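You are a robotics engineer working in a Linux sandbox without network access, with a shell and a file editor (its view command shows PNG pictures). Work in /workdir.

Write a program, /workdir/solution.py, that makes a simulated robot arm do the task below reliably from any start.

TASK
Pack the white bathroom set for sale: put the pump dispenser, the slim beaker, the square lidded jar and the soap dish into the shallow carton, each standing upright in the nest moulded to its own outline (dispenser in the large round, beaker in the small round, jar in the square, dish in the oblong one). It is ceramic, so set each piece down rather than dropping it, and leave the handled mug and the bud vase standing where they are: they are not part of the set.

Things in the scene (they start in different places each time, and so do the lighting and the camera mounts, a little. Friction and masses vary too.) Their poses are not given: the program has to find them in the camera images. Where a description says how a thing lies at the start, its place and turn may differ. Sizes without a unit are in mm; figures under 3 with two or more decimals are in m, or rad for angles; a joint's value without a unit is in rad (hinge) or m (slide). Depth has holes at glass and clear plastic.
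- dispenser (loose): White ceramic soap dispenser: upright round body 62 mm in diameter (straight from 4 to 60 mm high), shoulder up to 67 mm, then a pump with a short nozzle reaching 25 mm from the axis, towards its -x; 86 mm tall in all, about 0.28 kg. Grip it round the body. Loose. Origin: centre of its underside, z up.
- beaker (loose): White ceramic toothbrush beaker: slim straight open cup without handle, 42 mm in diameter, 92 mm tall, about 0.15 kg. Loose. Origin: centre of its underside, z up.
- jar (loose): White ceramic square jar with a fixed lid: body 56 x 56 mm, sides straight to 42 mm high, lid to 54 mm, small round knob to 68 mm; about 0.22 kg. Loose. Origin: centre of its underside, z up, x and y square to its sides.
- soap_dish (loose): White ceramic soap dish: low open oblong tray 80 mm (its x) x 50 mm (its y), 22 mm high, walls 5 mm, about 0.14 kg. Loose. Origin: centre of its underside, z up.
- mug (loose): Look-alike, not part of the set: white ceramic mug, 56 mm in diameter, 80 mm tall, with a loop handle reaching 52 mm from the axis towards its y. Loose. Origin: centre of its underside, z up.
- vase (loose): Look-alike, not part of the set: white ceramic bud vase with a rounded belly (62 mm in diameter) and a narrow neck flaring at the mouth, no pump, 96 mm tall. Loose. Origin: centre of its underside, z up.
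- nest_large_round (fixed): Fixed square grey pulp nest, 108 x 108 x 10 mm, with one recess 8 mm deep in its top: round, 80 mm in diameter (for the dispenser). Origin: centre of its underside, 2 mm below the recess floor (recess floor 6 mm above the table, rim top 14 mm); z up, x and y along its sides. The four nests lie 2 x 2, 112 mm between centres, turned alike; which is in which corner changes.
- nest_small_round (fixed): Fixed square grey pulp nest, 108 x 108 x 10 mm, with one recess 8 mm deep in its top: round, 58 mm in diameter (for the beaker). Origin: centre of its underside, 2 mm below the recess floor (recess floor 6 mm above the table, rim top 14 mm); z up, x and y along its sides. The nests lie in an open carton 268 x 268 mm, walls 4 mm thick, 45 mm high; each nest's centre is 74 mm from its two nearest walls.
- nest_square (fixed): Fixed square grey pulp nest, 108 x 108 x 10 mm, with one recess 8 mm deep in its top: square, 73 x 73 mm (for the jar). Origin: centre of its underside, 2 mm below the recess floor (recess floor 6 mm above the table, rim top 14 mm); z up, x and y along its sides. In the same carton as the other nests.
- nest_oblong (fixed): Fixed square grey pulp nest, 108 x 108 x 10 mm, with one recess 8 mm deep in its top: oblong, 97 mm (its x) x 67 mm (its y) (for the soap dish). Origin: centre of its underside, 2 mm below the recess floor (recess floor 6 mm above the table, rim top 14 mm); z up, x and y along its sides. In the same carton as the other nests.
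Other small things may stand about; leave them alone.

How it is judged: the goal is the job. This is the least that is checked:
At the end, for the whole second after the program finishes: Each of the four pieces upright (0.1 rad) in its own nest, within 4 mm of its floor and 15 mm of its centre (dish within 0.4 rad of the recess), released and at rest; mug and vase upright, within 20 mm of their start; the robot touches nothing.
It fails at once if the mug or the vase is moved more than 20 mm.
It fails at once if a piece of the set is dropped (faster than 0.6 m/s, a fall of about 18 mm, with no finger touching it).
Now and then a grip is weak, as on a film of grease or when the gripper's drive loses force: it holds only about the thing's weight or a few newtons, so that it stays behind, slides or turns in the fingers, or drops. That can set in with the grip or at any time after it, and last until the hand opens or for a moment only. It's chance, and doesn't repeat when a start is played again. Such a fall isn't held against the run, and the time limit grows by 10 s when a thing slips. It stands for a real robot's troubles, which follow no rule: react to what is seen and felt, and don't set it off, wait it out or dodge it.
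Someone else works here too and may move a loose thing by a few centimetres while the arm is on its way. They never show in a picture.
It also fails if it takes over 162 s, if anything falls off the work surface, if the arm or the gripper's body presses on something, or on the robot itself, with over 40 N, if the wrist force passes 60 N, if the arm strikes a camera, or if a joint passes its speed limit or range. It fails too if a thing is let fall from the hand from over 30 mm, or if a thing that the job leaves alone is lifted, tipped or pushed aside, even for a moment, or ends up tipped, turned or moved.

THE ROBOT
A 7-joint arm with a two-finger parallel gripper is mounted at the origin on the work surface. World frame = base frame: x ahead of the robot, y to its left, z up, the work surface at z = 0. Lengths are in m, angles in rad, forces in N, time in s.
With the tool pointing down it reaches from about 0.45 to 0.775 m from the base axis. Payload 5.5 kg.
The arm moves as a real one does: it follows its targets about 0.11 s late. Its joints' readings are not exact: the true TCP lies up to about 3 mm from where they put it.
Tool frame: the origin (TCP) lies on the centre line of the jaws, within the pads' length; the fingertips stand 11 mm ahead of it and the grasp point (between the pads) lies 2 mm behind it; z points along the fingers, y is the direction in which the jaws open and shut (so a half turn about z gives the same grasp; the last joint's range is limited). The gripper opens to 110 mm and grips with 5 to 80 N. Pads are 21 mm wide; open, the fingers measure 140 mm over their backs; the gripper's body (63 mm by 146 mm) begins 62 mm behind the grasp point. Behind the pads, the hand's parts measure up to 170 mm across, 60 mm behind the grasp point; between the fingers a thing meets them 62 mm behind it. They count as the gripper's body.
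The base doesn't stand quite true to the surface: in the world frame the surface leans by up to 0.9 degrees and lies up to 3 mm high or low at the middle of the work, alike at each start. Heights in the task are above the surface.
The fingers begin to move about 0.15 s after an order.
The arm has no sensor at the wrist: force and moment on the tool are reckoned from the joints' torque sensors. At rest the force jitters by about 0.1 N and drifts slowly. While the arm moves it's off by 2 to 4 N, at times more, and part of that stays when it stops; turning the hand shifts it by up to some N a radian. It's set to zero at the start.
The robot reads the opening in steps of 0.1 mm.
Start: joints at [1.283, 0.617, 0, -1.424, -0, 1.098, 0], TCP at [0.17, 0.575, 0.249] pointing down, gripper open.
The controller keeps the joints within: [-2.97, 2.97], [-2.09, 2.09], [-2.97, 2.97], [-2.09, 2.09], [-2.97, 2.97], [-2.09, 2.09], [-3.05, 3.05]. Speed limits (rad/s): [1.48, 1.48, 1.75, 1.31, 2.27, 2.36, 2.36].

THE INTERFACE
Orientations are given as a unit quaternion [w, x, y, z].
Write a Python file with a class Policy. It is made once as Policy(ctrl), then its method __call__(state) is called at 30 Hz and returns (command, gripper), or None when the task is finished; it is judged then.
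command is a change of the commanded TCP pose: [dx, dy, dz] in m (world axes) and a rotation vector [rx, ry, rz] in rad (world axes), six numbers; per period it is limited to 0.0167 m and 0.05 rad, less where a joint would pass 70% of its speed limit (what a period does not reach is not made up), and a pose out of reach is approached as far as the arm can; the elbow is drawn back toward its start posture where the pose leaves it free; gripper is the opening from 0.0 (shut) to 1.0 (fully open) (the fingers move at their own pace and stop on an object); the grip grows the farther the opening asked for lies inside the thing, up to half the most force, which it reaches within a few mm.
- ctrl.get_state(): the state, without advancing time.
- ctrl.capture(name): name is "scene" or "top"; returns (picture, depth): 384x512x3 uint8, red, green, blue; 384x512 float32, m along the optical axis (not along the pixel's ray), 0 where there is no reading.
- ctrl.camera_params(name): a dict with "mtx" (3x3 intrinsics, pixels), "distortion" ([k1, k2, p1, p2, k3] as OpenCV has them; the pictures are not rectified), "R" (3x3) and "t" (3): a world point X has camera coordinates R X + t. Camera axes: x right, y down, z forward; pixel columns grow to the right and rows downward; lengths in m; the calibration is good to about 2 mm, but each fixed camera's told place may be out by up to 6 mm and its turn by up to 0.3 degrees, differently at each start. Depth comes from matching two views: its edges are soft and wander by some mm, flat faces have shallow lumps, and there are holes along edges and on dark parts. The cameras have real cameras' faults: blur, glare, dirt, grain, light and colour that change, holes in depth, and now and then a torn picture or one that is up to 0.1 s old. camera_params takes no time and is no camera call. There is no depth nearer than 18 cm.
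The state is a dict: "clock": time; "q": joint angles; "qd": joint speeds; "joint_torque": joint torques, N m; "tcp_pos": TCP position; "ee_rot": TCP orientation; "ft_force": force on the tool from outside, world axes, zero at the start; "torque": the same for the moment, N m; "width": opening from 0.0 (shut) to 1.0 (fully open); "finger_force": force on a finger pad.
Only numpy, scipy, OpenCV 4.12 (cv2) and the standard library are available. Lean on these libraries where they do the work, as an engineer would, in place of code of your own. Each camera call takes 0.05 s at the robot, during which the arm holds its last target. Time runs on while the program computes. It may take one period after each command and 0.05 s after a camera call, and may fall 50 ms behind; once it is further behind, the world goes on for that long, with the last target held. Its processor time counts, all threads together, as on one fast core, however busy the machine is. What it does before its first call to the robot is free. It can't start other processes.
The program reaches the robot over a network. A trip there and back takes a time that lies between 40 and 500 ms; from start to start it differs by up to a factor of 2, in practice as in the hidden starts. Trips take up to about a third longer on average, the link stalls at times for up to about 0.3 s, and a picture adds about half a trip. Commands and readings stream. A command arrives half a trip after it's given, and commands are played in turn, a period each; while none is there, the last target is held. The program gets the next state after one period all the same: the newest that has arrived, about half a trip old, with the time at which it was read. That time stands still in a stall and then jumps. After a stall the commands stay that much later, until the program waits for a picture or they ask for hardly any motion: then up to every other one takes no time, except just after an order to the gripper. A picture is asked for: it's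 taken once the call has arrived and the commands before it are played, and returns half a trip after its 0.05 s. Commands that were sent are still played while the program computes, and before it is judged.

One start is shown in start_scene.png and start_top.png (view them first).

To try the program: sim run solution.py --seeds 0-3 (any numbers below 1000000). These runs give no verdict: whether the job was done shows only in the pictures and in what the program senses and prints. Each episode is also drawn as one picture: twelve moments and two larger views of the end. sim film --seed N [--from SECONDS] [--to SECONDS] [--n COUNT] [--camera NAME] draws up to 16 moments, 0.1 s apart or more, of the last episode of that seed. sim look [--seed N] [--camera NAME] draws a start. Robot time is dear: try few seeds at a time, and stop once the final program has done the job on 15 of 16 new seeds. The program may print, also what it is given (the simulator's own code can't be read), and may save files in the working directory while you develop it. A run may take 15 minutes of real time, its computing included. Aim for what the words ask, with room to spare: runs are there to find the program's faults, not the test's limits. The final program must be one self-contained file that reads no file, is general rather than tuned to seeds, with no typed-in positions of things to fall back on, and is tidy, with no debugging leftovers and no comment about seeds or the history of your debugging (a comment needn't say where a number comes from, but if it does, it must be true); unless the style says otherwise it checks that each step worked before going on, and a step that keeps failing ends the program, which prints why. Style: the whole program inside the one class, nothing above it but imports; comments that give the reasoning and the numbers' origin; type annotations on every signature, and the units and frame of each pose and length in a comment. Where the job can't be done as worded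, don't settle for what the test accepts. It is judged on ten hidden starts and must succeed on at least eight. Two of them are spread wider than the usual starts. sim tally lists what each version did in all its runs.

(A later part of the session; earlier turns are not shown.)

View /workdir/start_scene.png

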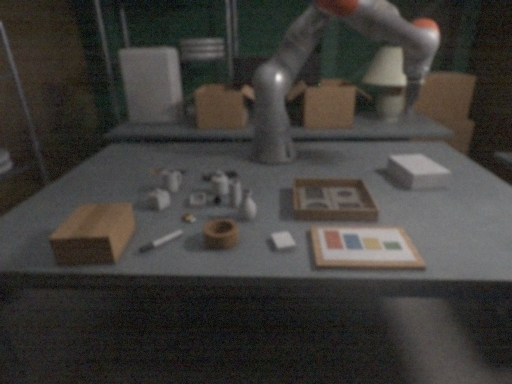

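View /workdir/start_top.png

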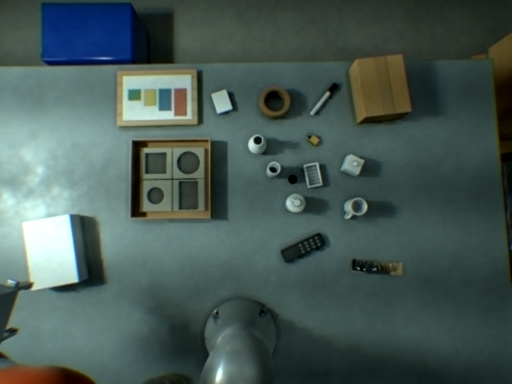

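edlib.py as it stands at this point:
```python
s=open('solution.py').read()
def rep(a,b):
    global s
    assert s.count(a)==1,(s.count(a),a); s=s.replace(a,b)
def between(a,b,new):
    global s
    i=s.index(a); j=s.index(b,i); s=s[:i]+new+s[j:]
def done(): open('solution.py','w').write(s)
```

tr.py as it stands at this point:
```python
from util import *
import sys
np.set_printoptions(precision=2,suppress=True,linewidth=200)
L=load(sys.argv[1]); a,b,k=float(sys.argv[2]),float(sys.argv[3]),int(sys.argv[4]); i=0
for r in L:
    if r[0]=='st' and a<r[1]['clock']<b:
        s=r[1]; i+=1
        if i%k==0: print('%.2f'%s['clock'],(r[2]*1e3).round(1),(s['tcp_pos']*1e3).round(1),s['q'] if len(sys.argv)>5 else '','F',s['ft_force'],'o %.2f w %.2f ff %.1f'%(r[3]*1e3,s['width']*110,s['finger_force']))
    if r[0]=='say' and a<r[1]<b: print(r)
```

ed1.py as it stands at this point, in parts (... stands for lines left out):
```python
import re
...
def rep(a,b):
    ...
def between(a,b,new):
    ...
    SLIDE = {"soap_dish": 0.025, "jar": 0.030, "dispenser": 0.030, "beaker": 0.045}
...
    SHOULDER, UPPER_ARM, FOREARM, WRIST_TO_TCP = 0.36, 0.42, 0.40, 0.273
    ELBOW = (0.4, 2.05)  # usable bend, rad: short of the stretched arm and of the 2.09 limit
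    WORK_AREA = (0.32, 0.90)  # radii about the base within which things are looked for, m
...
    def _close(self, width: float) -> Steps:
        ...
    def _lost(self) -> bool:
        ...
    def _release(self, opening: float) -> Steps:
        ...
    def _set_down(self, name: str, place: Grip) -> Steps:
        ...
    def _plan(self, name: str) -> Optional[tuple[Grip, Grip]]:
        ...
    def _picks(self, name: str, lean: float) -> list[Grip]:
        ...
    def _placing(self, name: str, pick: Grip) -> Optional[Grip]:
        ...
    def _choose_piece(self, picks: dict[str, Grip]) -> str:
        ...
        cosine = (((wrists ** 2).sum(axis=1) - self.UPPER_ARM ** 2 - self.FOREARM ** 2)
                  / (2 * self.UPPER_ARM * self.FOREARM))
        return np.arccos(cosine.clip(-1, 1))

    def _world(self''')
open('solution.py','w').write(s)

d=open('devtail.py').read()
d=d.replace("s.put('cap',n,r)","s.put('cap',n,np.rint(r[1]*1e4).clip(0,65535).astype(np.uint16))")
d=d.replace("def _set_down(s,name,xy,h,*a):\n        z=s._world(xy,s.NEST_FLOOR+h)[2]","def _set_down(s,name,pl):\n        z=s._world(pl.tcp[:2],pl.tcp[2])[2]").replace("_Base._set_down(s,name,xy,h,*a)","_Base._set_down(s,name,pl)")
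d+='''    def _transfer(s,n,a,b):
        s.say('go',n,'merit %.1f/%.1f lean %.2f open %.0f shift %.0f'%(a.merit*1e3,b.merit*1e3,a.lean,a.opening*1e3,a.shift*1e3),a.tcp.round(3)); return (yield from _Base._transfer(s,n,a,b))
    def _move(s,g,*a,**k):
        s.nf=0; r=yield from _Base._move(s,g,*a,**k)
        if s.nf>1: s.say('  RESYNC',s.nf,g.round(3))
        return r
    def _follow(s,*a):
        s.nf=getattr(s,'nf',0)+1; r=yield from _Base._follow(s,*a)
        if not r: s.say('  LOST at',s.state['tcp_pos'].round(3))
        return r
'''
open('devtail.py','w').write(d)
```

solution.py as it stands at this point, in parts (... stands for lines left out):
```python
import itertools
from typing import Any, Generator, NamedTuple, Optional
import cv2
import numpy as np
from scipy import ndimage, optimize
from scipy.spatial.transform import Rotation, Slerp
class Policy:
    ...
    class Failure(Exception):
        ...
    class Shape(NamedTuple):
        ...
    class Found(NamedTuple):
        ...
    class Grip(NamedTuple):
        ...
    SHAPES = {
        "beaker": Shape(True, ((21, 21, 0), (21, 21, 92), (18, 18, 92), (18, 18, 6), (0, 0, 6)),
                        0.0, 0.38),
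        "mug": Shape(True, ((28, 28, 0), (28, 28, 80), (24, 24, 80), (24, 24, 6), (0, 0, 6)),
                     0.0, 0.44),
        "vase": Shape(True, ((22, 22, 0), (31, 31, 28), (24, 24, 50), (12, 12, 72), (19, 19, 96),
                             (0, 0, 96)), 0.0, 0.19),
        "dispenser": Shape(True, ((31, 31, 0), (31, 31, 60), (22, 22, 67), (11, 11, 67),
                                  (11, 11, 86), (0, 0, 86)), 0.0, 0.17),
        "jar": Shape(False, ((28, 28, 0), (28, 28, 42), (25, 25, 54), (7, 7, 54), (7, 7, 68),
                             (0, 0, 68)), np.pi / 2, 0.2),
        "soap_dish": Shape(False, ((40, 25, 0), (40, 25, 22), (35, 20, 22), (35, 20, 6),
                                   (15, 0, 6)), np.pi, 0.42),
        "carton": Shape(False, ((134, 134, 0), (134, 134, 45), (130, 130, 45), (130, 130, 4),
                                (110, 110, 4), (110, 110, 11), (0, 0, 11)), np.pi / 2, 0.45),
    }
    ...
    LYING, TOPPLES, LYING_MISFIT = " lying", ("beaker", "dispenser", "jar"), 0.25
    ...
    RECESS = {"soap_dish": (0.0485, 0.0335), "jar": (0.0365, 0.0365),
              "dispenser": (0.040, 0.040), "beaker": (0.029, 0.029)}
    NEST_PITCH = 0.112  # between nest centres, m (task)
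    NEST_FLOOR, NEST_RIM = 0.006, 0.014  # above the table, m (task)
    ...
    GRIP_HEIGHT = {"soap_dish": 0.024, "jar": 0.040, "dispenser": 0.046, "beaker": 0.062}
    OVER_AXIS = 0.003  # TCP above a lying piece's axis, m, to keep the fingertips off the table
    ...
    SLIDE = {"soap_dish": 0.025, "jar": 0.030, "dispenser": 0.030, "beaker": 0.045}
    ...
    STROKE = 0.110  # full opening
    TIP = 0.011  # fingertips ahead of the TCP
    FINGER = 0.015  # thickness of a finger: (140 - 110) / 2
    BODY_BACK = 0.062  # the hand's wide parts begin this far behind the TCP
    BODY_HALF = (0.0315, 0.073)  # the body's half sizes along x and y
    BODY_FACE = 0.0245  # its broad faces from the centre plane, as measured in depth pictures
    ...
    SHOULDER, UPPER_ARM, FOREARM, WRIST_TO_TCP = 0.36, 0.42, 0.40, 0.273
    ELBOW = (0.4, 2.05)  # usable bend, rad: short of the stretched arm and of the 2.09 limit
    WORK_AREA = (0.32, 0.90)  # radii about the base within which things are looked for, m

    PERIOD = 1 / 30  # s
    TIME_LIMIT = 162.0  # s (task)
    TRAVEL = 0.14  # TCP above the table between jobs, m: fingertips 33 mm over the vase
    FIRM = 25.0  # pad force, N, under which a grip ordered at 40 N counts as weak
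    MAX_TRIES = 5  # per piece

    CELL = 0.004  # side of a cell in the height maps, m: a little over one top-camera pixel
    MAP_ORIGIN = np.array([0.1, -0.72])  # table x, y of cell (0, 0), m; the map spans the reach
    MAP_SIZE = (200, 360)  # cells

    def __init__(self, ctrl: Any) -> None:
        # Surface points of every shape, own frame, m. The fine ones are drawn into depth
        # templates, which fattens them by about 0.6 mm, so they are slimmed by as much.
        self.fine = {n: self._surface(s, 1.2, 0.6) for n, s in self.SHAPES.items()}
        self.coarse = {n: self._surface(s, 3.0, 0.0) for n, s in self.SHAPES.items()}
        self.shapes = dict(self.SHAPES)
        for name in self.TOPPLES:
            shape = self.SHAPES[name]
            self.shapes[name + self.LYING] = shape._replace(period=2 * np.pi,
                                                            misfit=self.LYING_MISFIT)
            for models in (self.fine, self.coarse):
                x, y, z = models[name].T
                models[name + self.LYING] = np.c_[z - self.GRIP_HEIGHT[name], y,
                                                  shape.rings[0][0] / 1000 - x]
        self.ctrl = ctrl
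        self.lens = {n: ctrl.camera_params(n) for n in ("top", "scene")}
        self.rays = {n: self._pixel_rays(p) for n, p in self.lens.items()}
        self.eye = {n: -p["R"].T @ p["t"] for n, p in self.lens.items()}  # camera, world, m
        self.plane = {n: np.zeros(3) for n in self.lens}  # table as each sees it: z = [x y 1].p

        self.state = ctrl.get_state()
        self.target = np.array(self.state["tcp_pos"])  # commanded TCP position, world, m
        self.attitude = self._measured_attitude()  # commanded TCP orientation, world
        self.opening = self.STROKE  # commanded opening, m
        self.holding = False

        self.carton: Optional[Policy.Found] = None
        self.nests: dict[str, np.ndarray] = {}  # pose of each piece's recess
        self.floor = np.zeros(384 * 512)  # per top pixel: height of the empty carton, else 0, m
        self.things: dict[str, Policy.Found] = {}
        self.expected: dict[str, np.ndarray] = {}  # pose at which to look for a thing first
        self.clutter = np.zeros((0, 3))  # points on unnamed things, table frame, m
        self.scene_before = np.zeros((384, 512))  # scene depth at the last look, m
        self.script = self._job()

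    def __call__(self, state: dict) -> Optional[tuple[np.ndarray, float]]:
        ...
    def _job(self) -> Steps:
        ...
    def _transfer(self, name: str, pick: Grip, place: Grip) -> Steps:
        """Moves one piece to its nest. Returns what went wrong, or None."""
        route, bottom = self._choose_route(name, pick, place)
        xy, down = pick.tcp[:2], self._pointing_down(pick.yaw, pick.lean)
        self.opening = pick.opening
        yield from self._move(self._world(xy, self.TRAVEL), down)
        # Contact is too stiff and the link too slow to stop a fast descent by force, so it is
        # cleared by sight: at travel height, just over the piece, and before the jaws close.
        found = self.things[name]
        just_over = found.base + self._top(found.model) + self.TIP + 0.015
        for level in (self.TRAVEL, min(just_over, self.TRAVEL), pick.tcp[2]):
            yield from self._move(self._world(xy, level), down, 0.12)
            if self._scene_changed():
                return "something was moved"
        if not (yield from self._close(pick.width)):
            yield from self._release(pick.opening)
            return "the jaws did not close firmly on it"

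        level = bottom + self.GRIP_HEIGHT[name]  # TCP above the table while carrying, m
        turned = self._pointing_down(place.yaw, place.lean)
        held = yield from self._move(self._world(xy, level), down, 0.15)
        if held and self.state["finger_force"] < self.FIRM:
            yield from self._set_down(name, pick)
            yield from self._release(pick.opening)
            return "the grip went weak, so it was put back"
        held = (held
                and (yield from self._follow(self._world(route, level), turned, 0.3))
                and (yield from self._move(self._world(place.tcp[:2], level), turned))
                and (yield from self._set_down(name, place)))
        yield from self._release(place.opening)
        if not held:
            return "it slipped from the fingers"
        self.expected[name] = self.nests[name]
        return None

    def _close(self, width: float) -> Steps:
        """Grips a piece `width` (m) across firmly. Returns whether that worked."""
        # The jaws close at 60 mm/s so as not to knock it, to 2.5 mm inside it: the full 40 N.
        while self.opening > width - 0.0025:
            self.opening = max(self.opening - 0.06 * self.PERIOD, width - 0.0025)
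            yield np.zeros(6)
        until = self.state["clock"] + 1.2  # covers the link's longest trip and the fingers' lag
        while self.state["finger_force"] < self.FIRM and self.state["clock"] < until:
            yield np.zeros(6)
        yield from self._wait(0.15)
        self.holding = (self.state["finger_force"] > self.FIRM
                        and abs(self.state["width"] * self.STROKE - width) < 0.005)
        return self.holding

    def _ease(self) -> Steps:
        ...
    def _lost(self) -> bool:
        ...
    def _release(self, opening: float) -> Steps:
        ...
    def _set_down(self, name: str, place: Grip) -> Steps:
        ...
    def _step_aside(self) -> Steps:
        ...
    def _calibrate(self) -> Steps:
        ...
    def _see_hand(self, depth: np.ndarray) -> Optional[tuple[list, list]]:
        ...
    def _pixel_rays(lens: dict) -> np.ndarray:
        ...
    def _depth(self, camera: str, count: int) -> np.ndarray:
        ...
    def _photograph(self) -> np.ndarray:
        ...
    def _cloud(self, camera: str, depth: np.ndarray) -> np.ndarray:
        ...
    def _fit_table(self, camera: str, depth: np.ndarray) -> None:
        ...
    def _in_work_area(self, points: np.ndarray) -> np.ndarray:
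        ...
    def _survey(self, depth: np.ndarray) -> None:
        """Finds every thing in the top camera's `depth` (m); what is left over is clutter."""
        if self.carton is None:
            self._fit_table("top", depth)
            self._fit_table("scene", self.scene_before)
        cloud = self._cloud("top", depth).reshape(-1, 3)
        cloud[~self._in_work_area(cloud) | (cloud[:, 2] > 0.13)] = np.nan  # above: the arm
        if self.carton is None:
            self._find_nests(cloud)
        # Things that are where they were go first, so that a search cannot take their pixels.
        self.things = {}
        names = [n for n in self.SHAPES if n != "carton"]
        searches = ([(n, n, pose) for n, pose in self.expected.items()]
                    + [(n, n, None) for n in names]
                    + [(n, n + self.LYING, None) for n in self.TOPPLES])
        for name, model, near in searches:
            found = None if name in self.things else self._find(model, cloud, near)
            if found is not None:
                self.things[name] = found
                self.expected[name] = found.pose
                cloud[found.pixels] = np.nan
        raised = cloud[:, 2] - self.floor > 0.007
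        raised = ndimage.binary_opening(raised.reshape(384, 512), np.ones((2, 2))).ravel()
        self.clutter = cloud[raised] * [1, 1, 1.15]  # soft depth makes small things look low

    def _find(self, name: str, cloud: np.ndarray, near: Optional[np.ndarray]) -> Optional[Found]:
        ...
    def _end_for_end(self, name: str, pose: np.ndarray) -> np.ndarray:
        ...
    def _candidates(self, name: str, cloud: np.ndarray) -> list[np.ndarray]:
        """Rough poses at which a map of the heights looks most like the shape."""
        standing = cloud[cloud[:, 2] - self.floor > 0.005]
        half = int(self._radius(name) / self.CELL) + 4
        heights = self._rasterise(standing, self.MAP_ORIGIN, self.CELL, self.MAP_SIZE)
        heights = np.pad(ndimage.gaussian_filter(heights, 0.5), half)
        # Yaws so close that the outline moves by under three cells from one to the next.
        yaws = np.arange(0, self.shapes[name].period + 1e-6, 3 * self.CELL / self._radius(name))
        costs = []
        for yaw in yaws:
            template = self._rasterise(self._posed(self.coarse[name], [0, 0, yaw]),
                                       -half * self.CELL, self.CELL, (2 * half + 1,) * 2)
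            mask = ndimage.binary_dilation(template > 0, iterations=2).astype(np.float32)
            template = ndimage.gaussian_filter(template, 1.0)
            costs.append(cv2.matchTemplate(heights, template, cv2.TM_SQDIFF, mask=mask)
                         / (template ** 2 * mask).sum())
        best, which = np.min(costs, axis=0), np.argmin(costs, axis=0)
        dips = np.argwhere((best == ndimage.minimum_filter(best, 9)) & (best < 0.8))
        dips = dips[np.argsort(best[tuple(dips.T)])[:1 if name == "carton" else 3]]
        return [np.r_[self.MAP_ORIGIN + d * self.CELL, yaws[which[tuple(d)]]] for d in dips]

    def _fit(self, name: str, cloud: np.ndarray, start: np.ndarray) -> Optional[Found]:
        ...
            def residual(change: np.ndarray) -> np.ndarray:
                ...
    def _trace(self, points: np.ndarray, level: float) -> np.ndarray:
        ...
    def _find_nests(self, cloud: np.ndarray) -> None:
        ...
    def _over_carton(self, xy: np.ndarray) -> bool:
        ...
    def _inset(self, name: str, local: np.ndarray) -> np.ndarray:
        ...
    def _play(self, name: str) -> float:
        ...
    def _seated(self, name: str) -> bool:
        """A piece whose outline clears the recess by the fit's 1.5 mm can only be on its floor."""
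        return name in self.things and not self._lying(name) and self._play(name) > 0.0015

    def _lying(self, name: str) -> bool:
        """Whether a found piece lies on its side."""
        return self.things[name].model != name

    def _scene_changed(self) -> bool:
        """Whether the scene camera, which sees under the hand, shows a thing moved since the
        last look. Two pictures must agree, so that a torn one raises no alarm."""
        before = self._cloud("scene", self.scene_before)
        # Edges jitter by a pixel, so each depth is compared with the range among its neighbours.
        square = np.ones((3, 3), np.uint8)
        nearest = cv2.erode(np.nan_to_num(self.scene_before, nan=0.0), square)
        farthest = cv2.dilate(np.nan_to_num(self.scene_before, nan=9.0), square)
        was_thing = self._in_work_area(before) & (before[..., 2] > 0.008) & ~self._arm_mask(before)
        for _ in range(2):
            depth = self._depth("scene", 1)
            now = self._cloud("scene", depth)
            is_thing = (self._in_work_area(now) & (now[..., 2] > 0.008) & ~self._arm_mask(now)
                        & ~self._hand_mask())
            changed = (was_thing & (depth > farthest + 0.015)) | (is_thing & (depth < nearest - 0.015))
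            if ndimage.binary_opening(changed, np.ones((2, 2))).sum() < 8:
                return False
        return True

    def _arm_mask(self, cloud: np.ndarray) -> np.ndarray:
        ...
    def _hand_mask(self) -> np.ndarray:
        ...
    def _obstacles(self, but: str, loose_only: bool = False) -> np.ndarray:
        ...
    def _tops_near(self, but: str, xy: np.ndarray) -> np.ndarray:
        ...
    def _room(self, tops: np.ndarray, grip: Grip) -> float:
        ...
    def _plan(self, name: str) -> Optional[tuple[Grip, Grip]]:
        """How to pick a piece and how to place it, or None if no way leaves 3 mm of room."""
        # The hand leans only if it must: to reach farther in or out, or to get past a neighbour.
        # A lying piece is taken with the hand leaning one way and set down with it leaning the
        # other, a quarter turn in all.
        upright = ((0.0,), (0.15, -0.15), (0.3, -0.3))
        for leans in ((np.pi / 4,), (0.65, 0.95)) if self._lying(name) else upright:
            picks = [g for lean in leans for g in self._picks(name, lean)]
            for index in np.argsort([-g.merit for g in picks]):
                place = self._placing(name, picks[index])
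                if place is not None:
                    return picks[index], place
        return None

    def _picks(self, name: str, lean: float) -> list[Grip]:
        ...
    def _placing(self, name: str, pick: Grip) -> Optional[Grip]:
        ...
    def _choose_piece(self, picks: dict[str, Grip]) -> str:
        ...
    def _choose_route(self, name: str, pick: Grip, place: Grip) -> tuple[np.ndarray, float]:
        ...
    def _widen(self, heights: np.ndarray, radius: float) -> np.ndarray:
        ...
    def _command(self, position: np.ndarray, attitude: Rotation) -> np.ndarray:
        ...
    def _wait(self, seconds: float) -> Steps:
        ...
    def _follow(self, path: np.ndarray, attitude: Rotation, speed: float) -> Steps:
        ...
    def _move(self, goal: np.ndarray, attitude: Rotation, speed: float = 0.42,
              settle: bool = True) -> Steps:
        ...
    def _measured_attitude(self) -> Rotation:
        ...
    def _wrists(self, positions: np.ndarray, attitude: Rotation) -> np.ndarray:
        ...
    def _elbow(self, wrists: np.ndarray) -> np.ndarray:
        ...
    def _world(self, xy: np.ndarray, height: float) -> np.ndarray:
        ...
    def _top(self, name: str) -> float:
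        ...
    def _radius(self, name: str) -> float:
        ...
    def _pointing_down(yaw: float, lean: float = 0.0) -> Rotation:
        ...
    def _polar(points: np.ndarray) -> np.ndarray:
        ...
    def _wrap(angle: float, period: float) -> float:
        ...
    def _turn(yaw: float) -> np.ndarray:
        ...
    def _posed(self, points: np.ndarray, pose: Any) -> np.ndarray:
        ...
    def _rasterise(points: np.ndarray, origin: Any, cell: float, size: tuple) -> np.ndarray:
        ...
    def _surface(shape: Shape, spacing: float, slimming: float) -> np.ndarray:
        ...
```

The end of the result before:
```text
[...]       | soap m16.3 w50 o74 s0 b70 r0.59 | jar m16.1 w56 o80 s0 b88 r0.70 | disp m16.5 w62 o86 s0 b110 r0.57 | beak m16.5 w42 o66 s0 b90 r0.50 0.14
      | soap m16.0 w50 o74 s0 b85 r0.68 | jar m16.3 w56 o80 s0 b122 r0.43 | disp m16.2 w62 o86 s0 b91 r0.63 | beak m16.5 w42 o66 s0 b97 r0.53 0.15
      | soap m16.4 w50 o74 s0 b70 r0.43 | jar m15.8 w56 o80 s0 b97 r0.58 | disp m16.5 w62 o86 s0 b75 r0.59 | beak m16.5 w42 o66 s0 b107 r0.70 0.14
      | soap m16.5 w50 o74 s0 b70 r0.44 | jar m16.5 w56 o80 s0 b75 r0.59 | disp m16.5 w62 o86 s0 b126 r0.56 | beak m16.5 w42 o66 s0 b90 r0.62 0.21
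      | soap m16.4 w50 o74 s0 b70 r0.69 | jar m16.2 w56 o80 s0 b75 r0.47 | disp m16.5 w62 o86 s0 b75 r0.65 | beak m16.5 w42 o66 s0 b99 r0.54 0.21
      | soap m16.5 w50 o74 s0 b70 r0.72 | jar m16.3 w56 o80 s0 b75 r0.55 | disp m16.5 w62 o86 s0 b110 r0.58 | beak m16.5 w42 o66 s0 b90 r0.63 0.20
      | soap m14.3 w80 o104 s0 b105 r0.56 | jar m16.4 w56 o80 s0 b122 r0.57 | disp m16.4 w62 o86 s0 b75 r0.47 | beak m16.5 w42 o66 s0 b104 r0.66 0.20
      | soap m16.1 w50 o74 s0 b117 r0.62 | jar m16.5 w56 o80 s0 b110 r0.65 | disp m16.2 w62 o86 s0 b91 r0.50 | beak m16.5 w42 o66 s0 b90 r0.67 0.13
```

```bash
cd /workdir; python3 - <<'E'
from edlib import *
rep('''        standing = cloud[cloud[:, 2] - self.floor > 0.005]
''','''        standing = np.c_[cloud[:, :2], cloud[:, 2] - self.floor]
        standing = standing[standing[:, 2] > 0.005]
''')
rep("((np.pi / 4,), (0.65, 0.95))","((np.pi / 4,), (0.65, 0.95), (0.5,))")
rep('''        raised = cloud[:, 2]''','''        if "beaker" in self.things and self._lying("beaker"):
            # From above its two ends look alike. Until it has been seen in the hand, the mouth
            # is taken to point away from the base, as the hand then reaches it more easily.
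            found = self.things["beaker"]
            mouth = self._polar(found.pose)[0] if self.mouth is None else self.mouth
            if np.cos(found.pose[2] - mouth) < 0:
                pose = self._end_for_end(found.model, found.pose)
                self.things["beaker"] = found._replace(pose=pose)
        raised = cloud[:, 2]''')
rep('''        self.clutter = np.zeros((0, 3))''','''        self.mouth: Optional[float] = None  # which way a lying beaker opens, world yaw, rad
        self.clutter = np.zeros((0, 3))''')
between('''        held = yield from self._move(self._world(xy, level), down, 0.15)''','''    def _close(''','''        trouble = None
        if (yield from self._move(self._world(xy, level), down, 0.15)):
            if self.state["finger_force"] < self.FIRM:
                trouble = "the grip went weak"
            elif not (yield from self._carry(route, level, turned)):
                pass
            elif self._lying(name) and name == "beaker" and self._upside_down():
                trouble, self.mouth = "it was upside down", found.pose[2] + np.pi
                yield from self._carry(route[::-1], level, down)
        held = yield from self._set_down(name, pick if trouble else place)
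        yield from self._release(place.opening)
        if not held:
            return "it slipped from the fingers"
        if trouble:
            return f"{trouble}, so it was put back"
        self.expected[name] = self.nests[name]
        return None

    def _carry(self, route: np.ndarray, level: float, attitude: Rotation) -> Steps:
        """Takes the TCP along `route` (table x, y, m) at `level` (m above the table), turning
        to `attitude` (world). Returns False if the piece is lost."""
        path = self._world(route, level)
        return ((yield from self._follow(path, attitude, self.CARRY_SPEED))
                and (yield from self._move(path[-1], attitude)))

''')
between('''        trouble = None
        if (yield''','''    def _carry(''','''        trouble = None  # a reason to put the piece back
        held = yield from self._move(self._world(xy, level), down, 0.15)
        if held and self.state["finger_force"] < self.FIRM:
            trouble = "the grip went weak"
        elif held:
            held = yield from self._carry(route, level, turned)
            if held and name == "beaker" and self._lying(name) and self._upside_down():
                trouble, self.mouth = "it was upside down", found.pose[2] + np.pi
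                held = yield from self._carry(route[::-1], level, down)
        held = held and (yield from self._set_down(name, pick if trouble else place))
        yield from self._release(place.opening)
        if not held:
            return "it slipped from the fingers"
        if trouble:
            return f"{trouble}, so it was put back"
        self.expected[name] = self.nests[name]
        return None

''')
rep('''    MAX_TRIES = 5''','''    CARRY_SPEED = 0.22  # m/s: slow enough for a piece that slips out to have a chance of standing
    MAX_TRIES = 5''')
rep('''    def _scene_changed(''','''    def _upside_down(self) -> bool:
        """Whether the beaker, held on end in the leaning hand, shows the top camera its base."""
        cloud = self._cloud("top", self._depth("top", 3)).reshape(-1, 3)
        end = (self.target[2] - self._world(self.target[:2], 0.0)[2]
               + self._top("beaker") - self.GRIP_HEIGHT["beaker"])  # above the table, m
        middle = np.linalg.norm(self._trace(cloud, end)[:, :2] - self.target[:2], axis=1) < 0.011
        # A base is level with the end; through a mouth the view goes some 50 mm deeper.
        return bool(middle.any() and abs(np.median(cloud[middle, 2]) - end) < 0.012)

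    def _scene_changed(''')
done()
d=open('devtail.py').read()
d+='''    def _upside_down(s):
        r=_Base._upside_down(s)
        cloud = s._cloud("top", s._depth("top", 3)).reshape(-1, 3); end=s.target[2]-s._world(s.target[:2],0.)[2]+.03
        m=np.linalg.norm(s._trace(cloud,end)[:,:2]-s.target[:2],axis=1)<.011
        s.say('  upside',r,m.sum(),np.percentile(cloud[m,2]-end,[10,50,90]).round(3)); return r
'''
open('devtail.py','w').write(d)
E
cat > inj.py <<'E'

_Dev=Policy
class Policy(_Dev):
    def __init__(s,c):
        _Dev.__init__(s,c); s.done=set(); s.rng=np.random.default_rng(s.rec.id); s.vict={'beaker',['dispenser','jar'][s.rec.id%3==0]}
    def _transfer(s,n,a,b):
        s.n=n; s.k=int(s.rng.integers(10,32))
        return (yield from _Dev._transfer(s,n,a,b))
    def _follow(s,path,att,v):
        g=_Dev._follow(s,path,att,v); k=0
        while True:
            try: c=next(g)
            except StopIteration as e: return e.value
            k+=1
            if s.holding and v==s.CARRY_SPEED and s.n in s.vict and s.n not in s.done and k==s.k: s.done.add(s.n); s.opening=s.state['width']*.11+.0005; s.say('DROP',s.n,s.target.round(3))
            yield c
E
cat solution.py devtail.py inj.py > devi.py; sim run devi.py --seeds 3-6 | grep -v -e printed -e ' grip w'
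```

```text
seed 3: ran (87.8 s, 1.01 s of it while the program computed)
  peaks (forces smoothed over 0.04 s; joint_speed as a share of its limit): {'wrist_N': 22.34, 'joint_speed': 0.62}; upsets: ['dispenser was moved 25 mm at 7.4 s']
    log 709903
       5.5 calib [-0.2 -2.7  1.5]
       5.5 look 
       5.5 go jar merit 16.2/14.4 lean 0.00 open 80 shift 0 [ 0.476 -0.119  0.04 ]
       8.4 CHANGED at z 0.140
    jar: something was moved; looking again
      10.6 look  MOVED dispenser [-12.9  20.7] mis 0.07
      10.6 go jar merit 16.2/14.4 lean 0.00 open 80 shift 0 [ 0.477 -0.119  0.04 ]
      23.1  set jar dz 1.1 dF 4.9 Ff 15.1 took 3.0 True
      25.5 look  [jar off [ 1.8 -1.8] yaw -0.09 play 4.3 base 4.7 mis 0.11]
      25.5 go beaker merit 16.5/14.9 lean 0.00 open 66 shift 0 [ 0.625 -0.135  0.062]
      33.8 DROP beaker [0.51  0.01  0.153]
      38.2  set beaker dz -0.8 dF 7.9 Ff 9.4 took 3.6 True
      40.7 look  [beaker off [0.2 0. ] yaw 0.00 play 7.8 base 11.3 mis 0.34]
      40.7 go dispenser merit 16.5/14.9 lean 0.00 open 86 shift 0 [ 0.498 -0.279  0.046]
      49.3 DROP dispenser [ 0.563 -0.167  0.145]
      54.3  set dispenser dz 1.1 dF 6.7 Ff 11.0 took 2.9 True
      56.5 look  [dispenser off [-0.7  0.2] yaw 0.00 play 8.2 base 7.3 mis 0.06]
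      56.5 go soap_dish merit 16.0/14.0 lean 0.00 open 74 shift 0 [ 0.599 -0.355  0.024]
      64.1   LOST at [ 0.599 -0.355  0.038]
    soap_dish: it slipped from the fingers; looking again
      67.7 look 
      67.7 go soap_dish merit 16.0/14.0 lean 0.00 open 74 shift 0 [ 0.6   -0.356  0.024]
      82.4  set soap_dish dz 1.2 dF 5.2 Ff 16.0 took 3.7 True
      85.0 look  [soap_dish off [-1.2 -0.9] yaw 0.03 play 6.4 base 5.2 mis 0.33]
    all four pieces seen seated at 85.0 s
seed 4: ran (76.72 s, 0.87 s of it while the program computed)
  peaks (forces smoothed over 0.04 s; joint_speed as a share of its limit): {'wrist_N': 24.26, 'joint_speed': 0.66}
    log 537566
       5.6 calib [-1.8  2.9 -7.4]
       5.6 look 
       5.6 go soap_dish merit 16.4/14.6 lean 0.00 open 74 shift 0 [ 0.678 -0.161  0.024]
      19.6  set soap_dish dz -1.3 dF 2.7 Ff 16.6 took 3.7 True
      22.0 look  [soap_dish off [-0.7 -0.1] yaw -0.04 play 6.7 base 6.3 mis 0.28]
      22.0 go jar merit 16.2/14.8 lean 0.00 open 80 shift 0 [ 0.423 -0.219  0.04 ]
      36.6  set jar dz -1.5 dF 5.2 Ff 16.6 took 4.0 True
      39.0 look  [jar off [-0.   0.8] yaw 0.03 play 6.9 base 6.8 mis 0.08]
      39.0 go dispenser merit 16.5/14.9 lean 0.00 open 86 shift 0 [ 0.593 -0.28   0.046]
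      47.8 DROP dispenser [ 0.597 -0.121  0.118]
      53.4  set dispenser dz -1.5 dF 2.3 Ff 10.5 took 3.8 True
      55.9 look  [dispenser off [0.7 0.3] yaw 0.00 play 8.3 base 6.6 mis 0.08]
      55.9 go beaker merit 16.5/14.9 lean 0.00 open 66 shift 0 [ 0.352 -0.409  0.062]
      64.9 DROP beaker [ 0.444 -0.269  0.147]
      71.5  set beaker dz -1.9 dF 7.1 Ff 11.1 took 4.0 True
      73.9 look  [beaker off [-0.4  0.7] yaw 0.00 play 7.2 base 6.8 mis 0.18]
    all four pieces seen seated at 73.9 s
seed 5: ran (104.27 s, 1.15 s of it while the program computed)
  peaks (forces smoothed over 0.04 s; joint_speed as a share of its limit): {'wrist_N': 24.87, 'joint_speed': 0.57}
    log 642604
       5.6 calib [-0.4  0.7 -1.1]
       5.6 look 
       5.6 go soap_dish merit 14.3/10.2 lean 0.00 open 104 shift 0 [ 0.542 -0.15   0.024]
      13.8   LOST at [ 0.542 -0.15   0.04 ]
    soap_dish: it slipped from the fingers; looking again
      17.4 look 
      17.4 go soap_dish merit 14.3/10.2 lean 0.00 open 104 shift 0 [ 0.541 -0.149  0.024]
      25.2   LOST at [ 0.541 -0.149  0.04 ]
    soap_dish: it slipped from the fingers; looking again
      28.8 look 
      28.8 go soap_dish merit 14.2/10.2 lean 0.00 open 104 shift 0 [ 0.54  -0.149  0.024]
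      44.1  set soap_dish dz -0.7 dF 5.9 Ff 18.9 took 3.8 True
      48.0 look  [soap_dish off [ 2.3 -0.6] yaw 0.05 play 5.0 base 6.3 mis 0.27]
      48.0 go dispenser merit 16.4/14.9 lean 0.00 open 86 shift 0 [ 0.407 -0.231  0.046]
      56.9 DROP dispenser [ 0.443 -0.096  0.12 ]
      62.6  set dispenser dz -0.5 dF 2.6 Ff 9.0 took 3.4 True
      64.8 look  [dispenser off [-1.1 -1.8] yaw 0.00 play 6.9 base 7.1 mis 0.08]
      64.8 go jar merit 16.4/14.3 lean 0.00 open 80 shift 0 [ 0.467 -0.333  0.04 ]
      80.5  set jar dz -0.7 dF 2.6 Ff 16.2 took 4.1 True
      82.9 look  [jar off [ 1.1 -0.9] yaw 0.06 play 5.6 base 5.5 mis 0.09]
      82.9 go beaker merit 16.5/15.0 lean 0.00 open 66 shift 0 [ 0.552 -0.366  0.062]
      92.1 DROP beaker [ 0.46  -0.275  0.15 ]
      98.9  set beaker dz -1.4 dF 5.3 Ff 8.6 took 4.1 True
     101.6 look  [beaker off [0.6 0. ] yaw 0.00 play 7.4 base 4.6 mis 0.15]
    all four pieces seen seated at 101.6 s
seed 6: ran (79.36 s, 0.95 s of it while the program computed)
  peaks (forces smoothed over 0.04 s; joint_speed as a share of its limit): {'wrist_N': 35.6, 'joint_speed': 0.56}
    log 772399
       5.8 calib [-1.1  1.1 -3.1]
       5.8 look 
       5.8 go beaker merit 16.5/14.9 lean 0.00 open 66 shift 0 [ 0.673 -0.059  0.062]
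      14.0 DROP beaker [0.689 0.004 0.153]
      19.8  set beaker dz 0.3 dF 4.1 Ff 8.0 took 3.6 True
      21.9 look  [beaker off [-1.9  0.8] yaw 0.00 play 5.9 base 5.2 mis 0.13]
      21.9 go dispenser merit 16.2/14.9 lean 0.00 open 86 shift 0 [ 0.464 -0.187  0.046]
      31.1 DROP dispenser [ 0.576 -0.109  0.136]
      36.2  set dispenser dz -0.1 dF 3.0 Ff 9.3 took 3.4 True
      38.8 look  [dispenser off [-1.3  0.7] yaw 0.00 play 7.5 base 5.3 mis 0.10]
      38.8 go soap_dish merit 16.1/13.8 lean 0.00 open 74 shift 0 [ 0.541 -0.314  0.024]
      54.6  set soap_dish dz 0.7 dF 7.8 Ff 17.4 took 3.6 True
      57.1 look  [soap_dish off [-1.4 -0.5] yaw -0.02 play 6.5 base 5.7 mis 0.30]
      57.1 go jar merit 16.5/14.3 lean 0.00 open 80 shift 0 [ 0.501 -0.413  0.04 ]
      73.8  set jar dz 1.0 dF 2.5 Ff 12.0 took 4.0 True
      76.5 look  [jar off [-4.7  0.3] yaw -0.03 play 2.8 base 6.9 mis 0.08]
    all four pieces seen seated at 76.5 s
seed 3 drawn, picture: /workdir/pics/film_54_3.png
seed 4 drawn, picture: /workdir/pics/film_54_4.png
seed 5 drawn, picture: /workdir/pics/film_54_5.png
seed 6 drawn, picture: /workdir/pics/film_54_6.png
4 run
```

```bash
cd /workdir; python3 tr.py 642604 13.0 14 2;echo; python3 tr.py 642604 24.4 25.4 2; echo; python3 tr.py 642604 35.8 37.5 3; echo; python3 tr.py 709903 63.3 64.3 2; python3 tr.py 709903 33.8 35 5
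python3 -c "
import cv2,numpy as np
a=[cv2.resize(cv2.imread('pics/film_54_%d.png'%i)[820:970,110:310],None,fx=4.5,fy=4.5,interpolation=cv2.INTER_CUBIC) for i in (3,6)]
cv2.imwrite('pics/p.png',np.hstack(a))"
```

View /workdir/pics/p.png

```text
13.04 [ 542.1 -149.8   23.2] [ 542.1 -149.8   23.2]  F [ 3.61 -7.16 -0.08] o 77.50 w 88.35 ff 0.0
13.11 [ 542.1 -149.8   23.2] [ 542.1 -149.8   23.2]  F [ 3.55 -7.24 -0.11] o 77.50 w 84.39 ff 0.0
13.18 [ 542.1 -149.8   23.2] [ 542.1 -149.8   23.2]  F [ 3.46 -7.27 -0.05] o 77.50 w 80.29 ff 0.0
13.24 [ 542.1 -149.8   23.2] [ 542.1 -149.8   23.2]  F [ 3.85 -7.23 -0.36] o 77.50 w 79.16 ff 40.0
13.30 [ 542.1 -149.8   23.2] [ 542.1 -149.8   23.2]  F [ 3.92 -7.24 -0.41] o 77.50 w 79.16 ff 40.0
('say', 13.375, ' grip w 79.2 cmd 77.5 F 40.0 r 0.562 True')
13.38 [ 542.1 -149.8   23.8] [ 542.1 -149.8   23.2]  F [ 3.9  -7.19 -0.67] o 77.50 w 79.16 ff 40.0
13.45 [ 542.1 -149.8   26.4] [ 542.1 -149.8   23.2]  F [ 3.72 -7.23 -0.3 ] o 77.50 w 79.58 ff 11.2
13.51 [ 542.1 -149.8   31.2] [ 542.1 -149.8   23.2]  F [ 3.79 -7.32 -0.73] o 77.50 w 79.58 ff 10.3
13.58 [ 542.1 -149.8   38.1] [ 542.  -149.8   23.8]  F [ 3.79 -7.18 -2.01] o 77.50 w 79.58 ff 10.2
13.64 [ 542.1 -149.8   47.1] [ 541.9 -149.8   25.6]  F [ 4.02 -7.5  -2.47] o 77.50 w 79.44 ff 10.2
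13.71 [ 542.1 -149.8   56.7] [ 541.9 -149.8   29.6]  F [ 3.69 -7.17 -3.11] o 77.50 w 78.88 ff 8.4
13.78 [ 542.1 -149.8   66.2] [ 541.9 -149.8   35.6]  F [ 4.46 -7.32 -2.36] o 77.50 w 77.89 ff 0.0
('say', 13.8167, '  LOST at [ 0.542 -0.15   0.04 ]')
13.83 [ 542.1 -149.8   66.2] [ 542.  -149.8   42.5]  F [ 4.43 -6.97 -1.98] o 92.00 w 77.61 ff 0.0
13.92 [ 542.1 -149.8   66.2] [ 542.1 -149.8   53.9]  F [ 4.06 -7.36 -0.42] o 92.00 w 77.46 ff 0.0
13.98 [ 542.1 -149.8   66.2] [ 542.3 -149.8   62. ]  F [ 3.89 -7.53  4.05] o 92.00 w 77.46 ff 0.0

24.44 [ 541.1 -149.1   23.2] [ 541.1 -149.1   23.2]  F [ 2.68 -8.27  0.54] o 77.50 w 89.90 ff 0.0
24.50 [ 541.1 -149.1   23.2] [ 541.1 -149.1   23.2]  F [ 2.65 -8.18  0.54] o 77.50 w 86.37 ff 0.0
24.57 [ 541.1 -149.1   23.2] [ 541.1 -149.1   23.2]  F [ 2.65 -8.28  0.57] o 77.50 w 81.99 ff 0.0
24.63 [ 541.1 -149.1   23.2] [ 541.1 -149.1   23.3]  F [ 2.89 -8.3   0.3 ] o 77.50 w 79.16 ff 40.1
24.71 [ 541.1 -149.1   23.2] [ 541.1 -149.1   23.3]  F [ 2.87 -8.26  0.46] o 77.50 w 79.16 ff 40.0
24.77 [ 541.1 -149.1   23.2] [ 541.1 -149.1   23.2]  F [ 2.95 -8.33  0.25] o 77.50 w 79.16 ff 40.0
('say', 24.8083, ' grip w 79.2 cmd 77.5 F 40.0 r 0.561 True')
24.84 [ 541.1 -149.1   24.8] [ 541.1 -149.1   23.3]  F [ 2.56 -8.33  0.58] o 77.50 w 79.44 ff 12.6
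24.90 [ 541.1 -149.1   28.6] [ 541.1 -149.1   23.2]  F [ 2.8  -8.31  0.55] o 77.50 w 79.58 ff 5.0
24.98 [ 541.1 -149.1   34.4] [ 541.1 -149.1   23.4]  F [ 2.9  -8.49 -0.57] o 77.50 w 79.58 ff 4.6
25.03 [ 541.1 -149.1   42.3] [ 541.  -149.1   24.5]  F [ 3.12 -8.22 -0.84] o 77.50 w 79.58 ff 4.6
25.11 [ 541.1 -149.1   51.9] [ 541.  -149.1   27.9]  F [ 4.06 -8.58 -1.73] o 77.50 w 79.44 ff 4.6
25.18 [ 541.1 -149.1   61.4] [ 541.  -149.1   33. ]  F [ 4.17 -8.54 -0.77] o 77.50 w 78.17 ff 0.0
('say', 25.2417, '  LOST at [ 0.541 -0.149  0.04 ]')
25.24 [ 541.1 -149.1   66.2] [ 541.  -149.1   39.7]  F [ 3.35 -8.38 -1.86] o 92.00 w 77.61 ff 0.0
25.31 [ 541.1 -149.1   66.2] [ 541.  -149.1   48.2]  F [ 2.94 -7.94 -1.37] o 92.00 w 77.61 ff 0.0
25.36 [ 541.1 -149.1   66.2] [ 541.1 -149.1   55.1]  F [ 3.44 -6.91 -0.92] o 92.00 w 77.46 ff 0.0

35.88 [ 539.6 -149.2   23.2] [ 539.7 -149.2   23.2]  F [ 3.32 -6.4   1.23] o 77.50 w 80.29 ff 0.2
35.98 [ 539.6 -149.2   23.2] [ 539.7 -149.2   23.2]  F [ 3.92 -6.66  0.84] o 77.50 w 79.16 ff 40.0
('say', 36.075, ' grip w 79.2 cmd 77.5 F 40.0 r 0.560 True')
36.08 [ 539.6 -149.2   23.8] [ 539.6 -149.2   23.2]  F [ 3.86 -6.57  0.72] o 77.50 w 79.16 ff 40.0
36.17 [ 539.6 -149.2   28.5] [ 539.6 -149.2   23.2]  F [ 3.94 -6.5   0.64] o 77.50 w 79.16 ff 40.0
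36.28 [ 539.6 -149.2   38.1] [ 539.5 -149.2   23.8]  F [ 3.73 -6.33 -1.24] o 77.50 w 79.16 ff 40.0
36.38 [ 539.6 -149.2   51.9] [ 539.5 -149.2   27.8]  F [ 3.59 -6.76 -1.82] o 77.50 w 79.16 ff 40.0
36.48 [ 539.6 -149.2   66.2] [ 539.5 -149.2   35.5]  F [ 4.37 -6.66 -2.42] o 77.50 w 79.16 ff 40.0
36.58 [ 539.6 -149.2   80.5] [ 539.5 -149.2   47.3]  F [ 3.88 -8.18 -2.96] o 77.50 w 79.16 ff 40.0
36.68 [ 539.6 -149.2   94.8] [ 539.6 -149.2   62.2]  F [ 3.81 -7.46 -2.31] o 77.50 w 79.16 ff 40.0
36.77 [ 539.6 -149.2  109.2] [ 539.7 -149.2   75.3]  F [ 3.32 -7.37 -1.81] o 77.50 w 79.16 ff 40.0
36.88 [ 539.6 -149.2  120.3] [ 539.7 -149.2   89.6]  F [ 2.75 -7.71 -2.35] o 77.50 w 79.16 ff 40.0
36.97 [ 539.6 -149.2  126.7] [ 539.7 -149.2  102.7]  F [ 3.   -8.   -2.09] o 77.50 w 79.16 ff 40.0
37.08 [ 539.6 -149.2  128.2] [ 539.7 -149.2  117. ]  F [ 3.57 -6.98 -1.14] o 77.50 w 79.16 ff 40.0
37.17 [ 539.6 -149.2  128.2] [ 539.7 -149.3  123.7]  F [ 3.28 -6.91 -1.66] o 77.50 w 79.16 ff 40.0
37.19 [ 539.6 -149.2  128.2] [ 539.7 -149.3  125.1]  F [ 3.19 -7.27 -1.34] o 77.50 w 79.16 ff 40.0
37.19 [ 539.6 -149.2  128.2] [ 539.7 -149.3  125.1]  F [ 3.19 -7.27 -1.34] o 77.50 w 79.16 ff 40.0
37.48 [ 538.2 -147.3  128.3] [ 539.6 -149.3  128.2]  F [ 2.49 -7.29 -2.18] o 77.50 w 79.16 ff 40.0

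63.36 [ 598.9 -355.4   23.3] [ 598.9 -355.4   23.3]  F [-0.51 -1.97 -0.09] o 47.50 w 58.38 ff 0.0
63.41 [ 598.9 -355.4   23.3] [ 598.9 -355.4   23.3]  F [-0.54 -2.01 -0.07] o 47.50 w 55.27 ff 0.0
63.49 [ 598.9 -355.4   23.3] [ 598.9 -355.4   23.3]  F [ 0.3  -2.95 -0.15] o 47.50 w 50.32 ff 0.0
63.57 [ 598.9 -355.4   23.3] [ 598.9 -355.4   23.3]  F [-0.63 -2.01 -0.08] o 47.50 w 49.19 ff 40.0
63.62 [ 598.9 -355.4   23.3] [ 598.9 -355.4   23.3]  F [-0.71 -1.94  0.01] o 47.50 w 49.19 ff 40.0
('say', 63.6917, ' grip w 49.3 cmd 47.5 F 29.9 r 0.696 True')
63.69 [ 598.9 -355.4   23.8] [ 598.9 -355.4   23.3]  F [-0.73 -1.88  0.14] o 47.50 w 49.33 ff 29.9
63.76 [ 598.9 -355.4   26.4] [ 598.9 -355.4   23.3]  F [-0.54 -2.   -0.1 ] o 47.50 w 49.76 ff 4.4
63.82 [ 598.9 -355.4   31.1] [ 598.9 -355.4   23.3]  F [-0.58 -1.93 -0.1 ] o 47.50 w 49.76 ff 3.5
63.88 [ 598.9 -355.4   37.8] [ 598.8 -355.4   23.5]  F [-0.49 -2.25 -1.4 ] o 47.50 w 49.76 ff 3.4
63.95 [ 598.9 -355.4   46.6] [ 598.8 -355.4   25. ]  F [-0.6  -2.29 -2.41] o 47.50 w 49.76 ff 3.4
64.03 [ 598.9 -355.4   55.9] [ 598.7 -355.4   28.8]  F [-0.82 -2.48 -3.4 ] o 47.50 w 48.91 ff 0.0
64.09 [ 598.9 -355.4   65.3] [ 598.7 -355.4   34.4]  F [ 0.55 -2.15 -3.46] o 47.50 w 47.78 ff 0.0
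('say', 64.125, '  LOST at [ 0.599 -0.355  0.038]')
64.16 [ 598.9 -355.4   65.3] [ 598.8 -355.4   42.1]  F [ 1.1  -2.28 -2.36] o 62.00 w 47.64 ff 0.0
64.22 [ 598.9 -355.4   65.3] [ 598.8 -355.4   50.9]  F [ 0.01 -2.64 -0.73] o 62.00 w 47.50 ff 0.0
64.29 [ 598.9 -355.4   65.3] [ 599.  -355.5   59.7]  F [ 0.37 -1.71  1.42] o 62.00 w 47.50 ff 0.0
33.96 [486.4  38.  153.2] [524.5  -9.  152.9]  F [ 1.17 -3.14 -3.01] o 42.20 w 41.70 ff 40.0
34.12 [464.9  60.9 153.2] [502.2  19.6 153.1]  F [ 1.49 -3.21 -2.75] o 42.20 w 42.27 ff 11.6
34.30 [456.3  69.4 153.3] [477.5  47.9 153.2]  F [ 0.86 -1.71 -3.49] o 42.20 w 42.41 ff 6.9
34.45 [456.3  69.4 153.3] [461.8  64.1 153.2]  F [-0.51 -0.83 -2.57] o 42.20 w 42.41 ff 6.8
34.62 [456.3  69.4 151.8] [456.5  69.2 153.3]  F [ 1.13 -2.18 -3.94] o 42.20 w 42.41 ff 6.8
34.77 [456.3  69.4 139.5] [456.3  69.4 153.1]  F [ 1.51 -2.32 -3.32] o 42.20 w 42.41 ff 6.8
34.96 [456.3  69.4 125.2] [456.4  69.4 146.1]  F [ 1.06 -2.57 -2.41] o 42.20 w 42.41 ff 6.8
```

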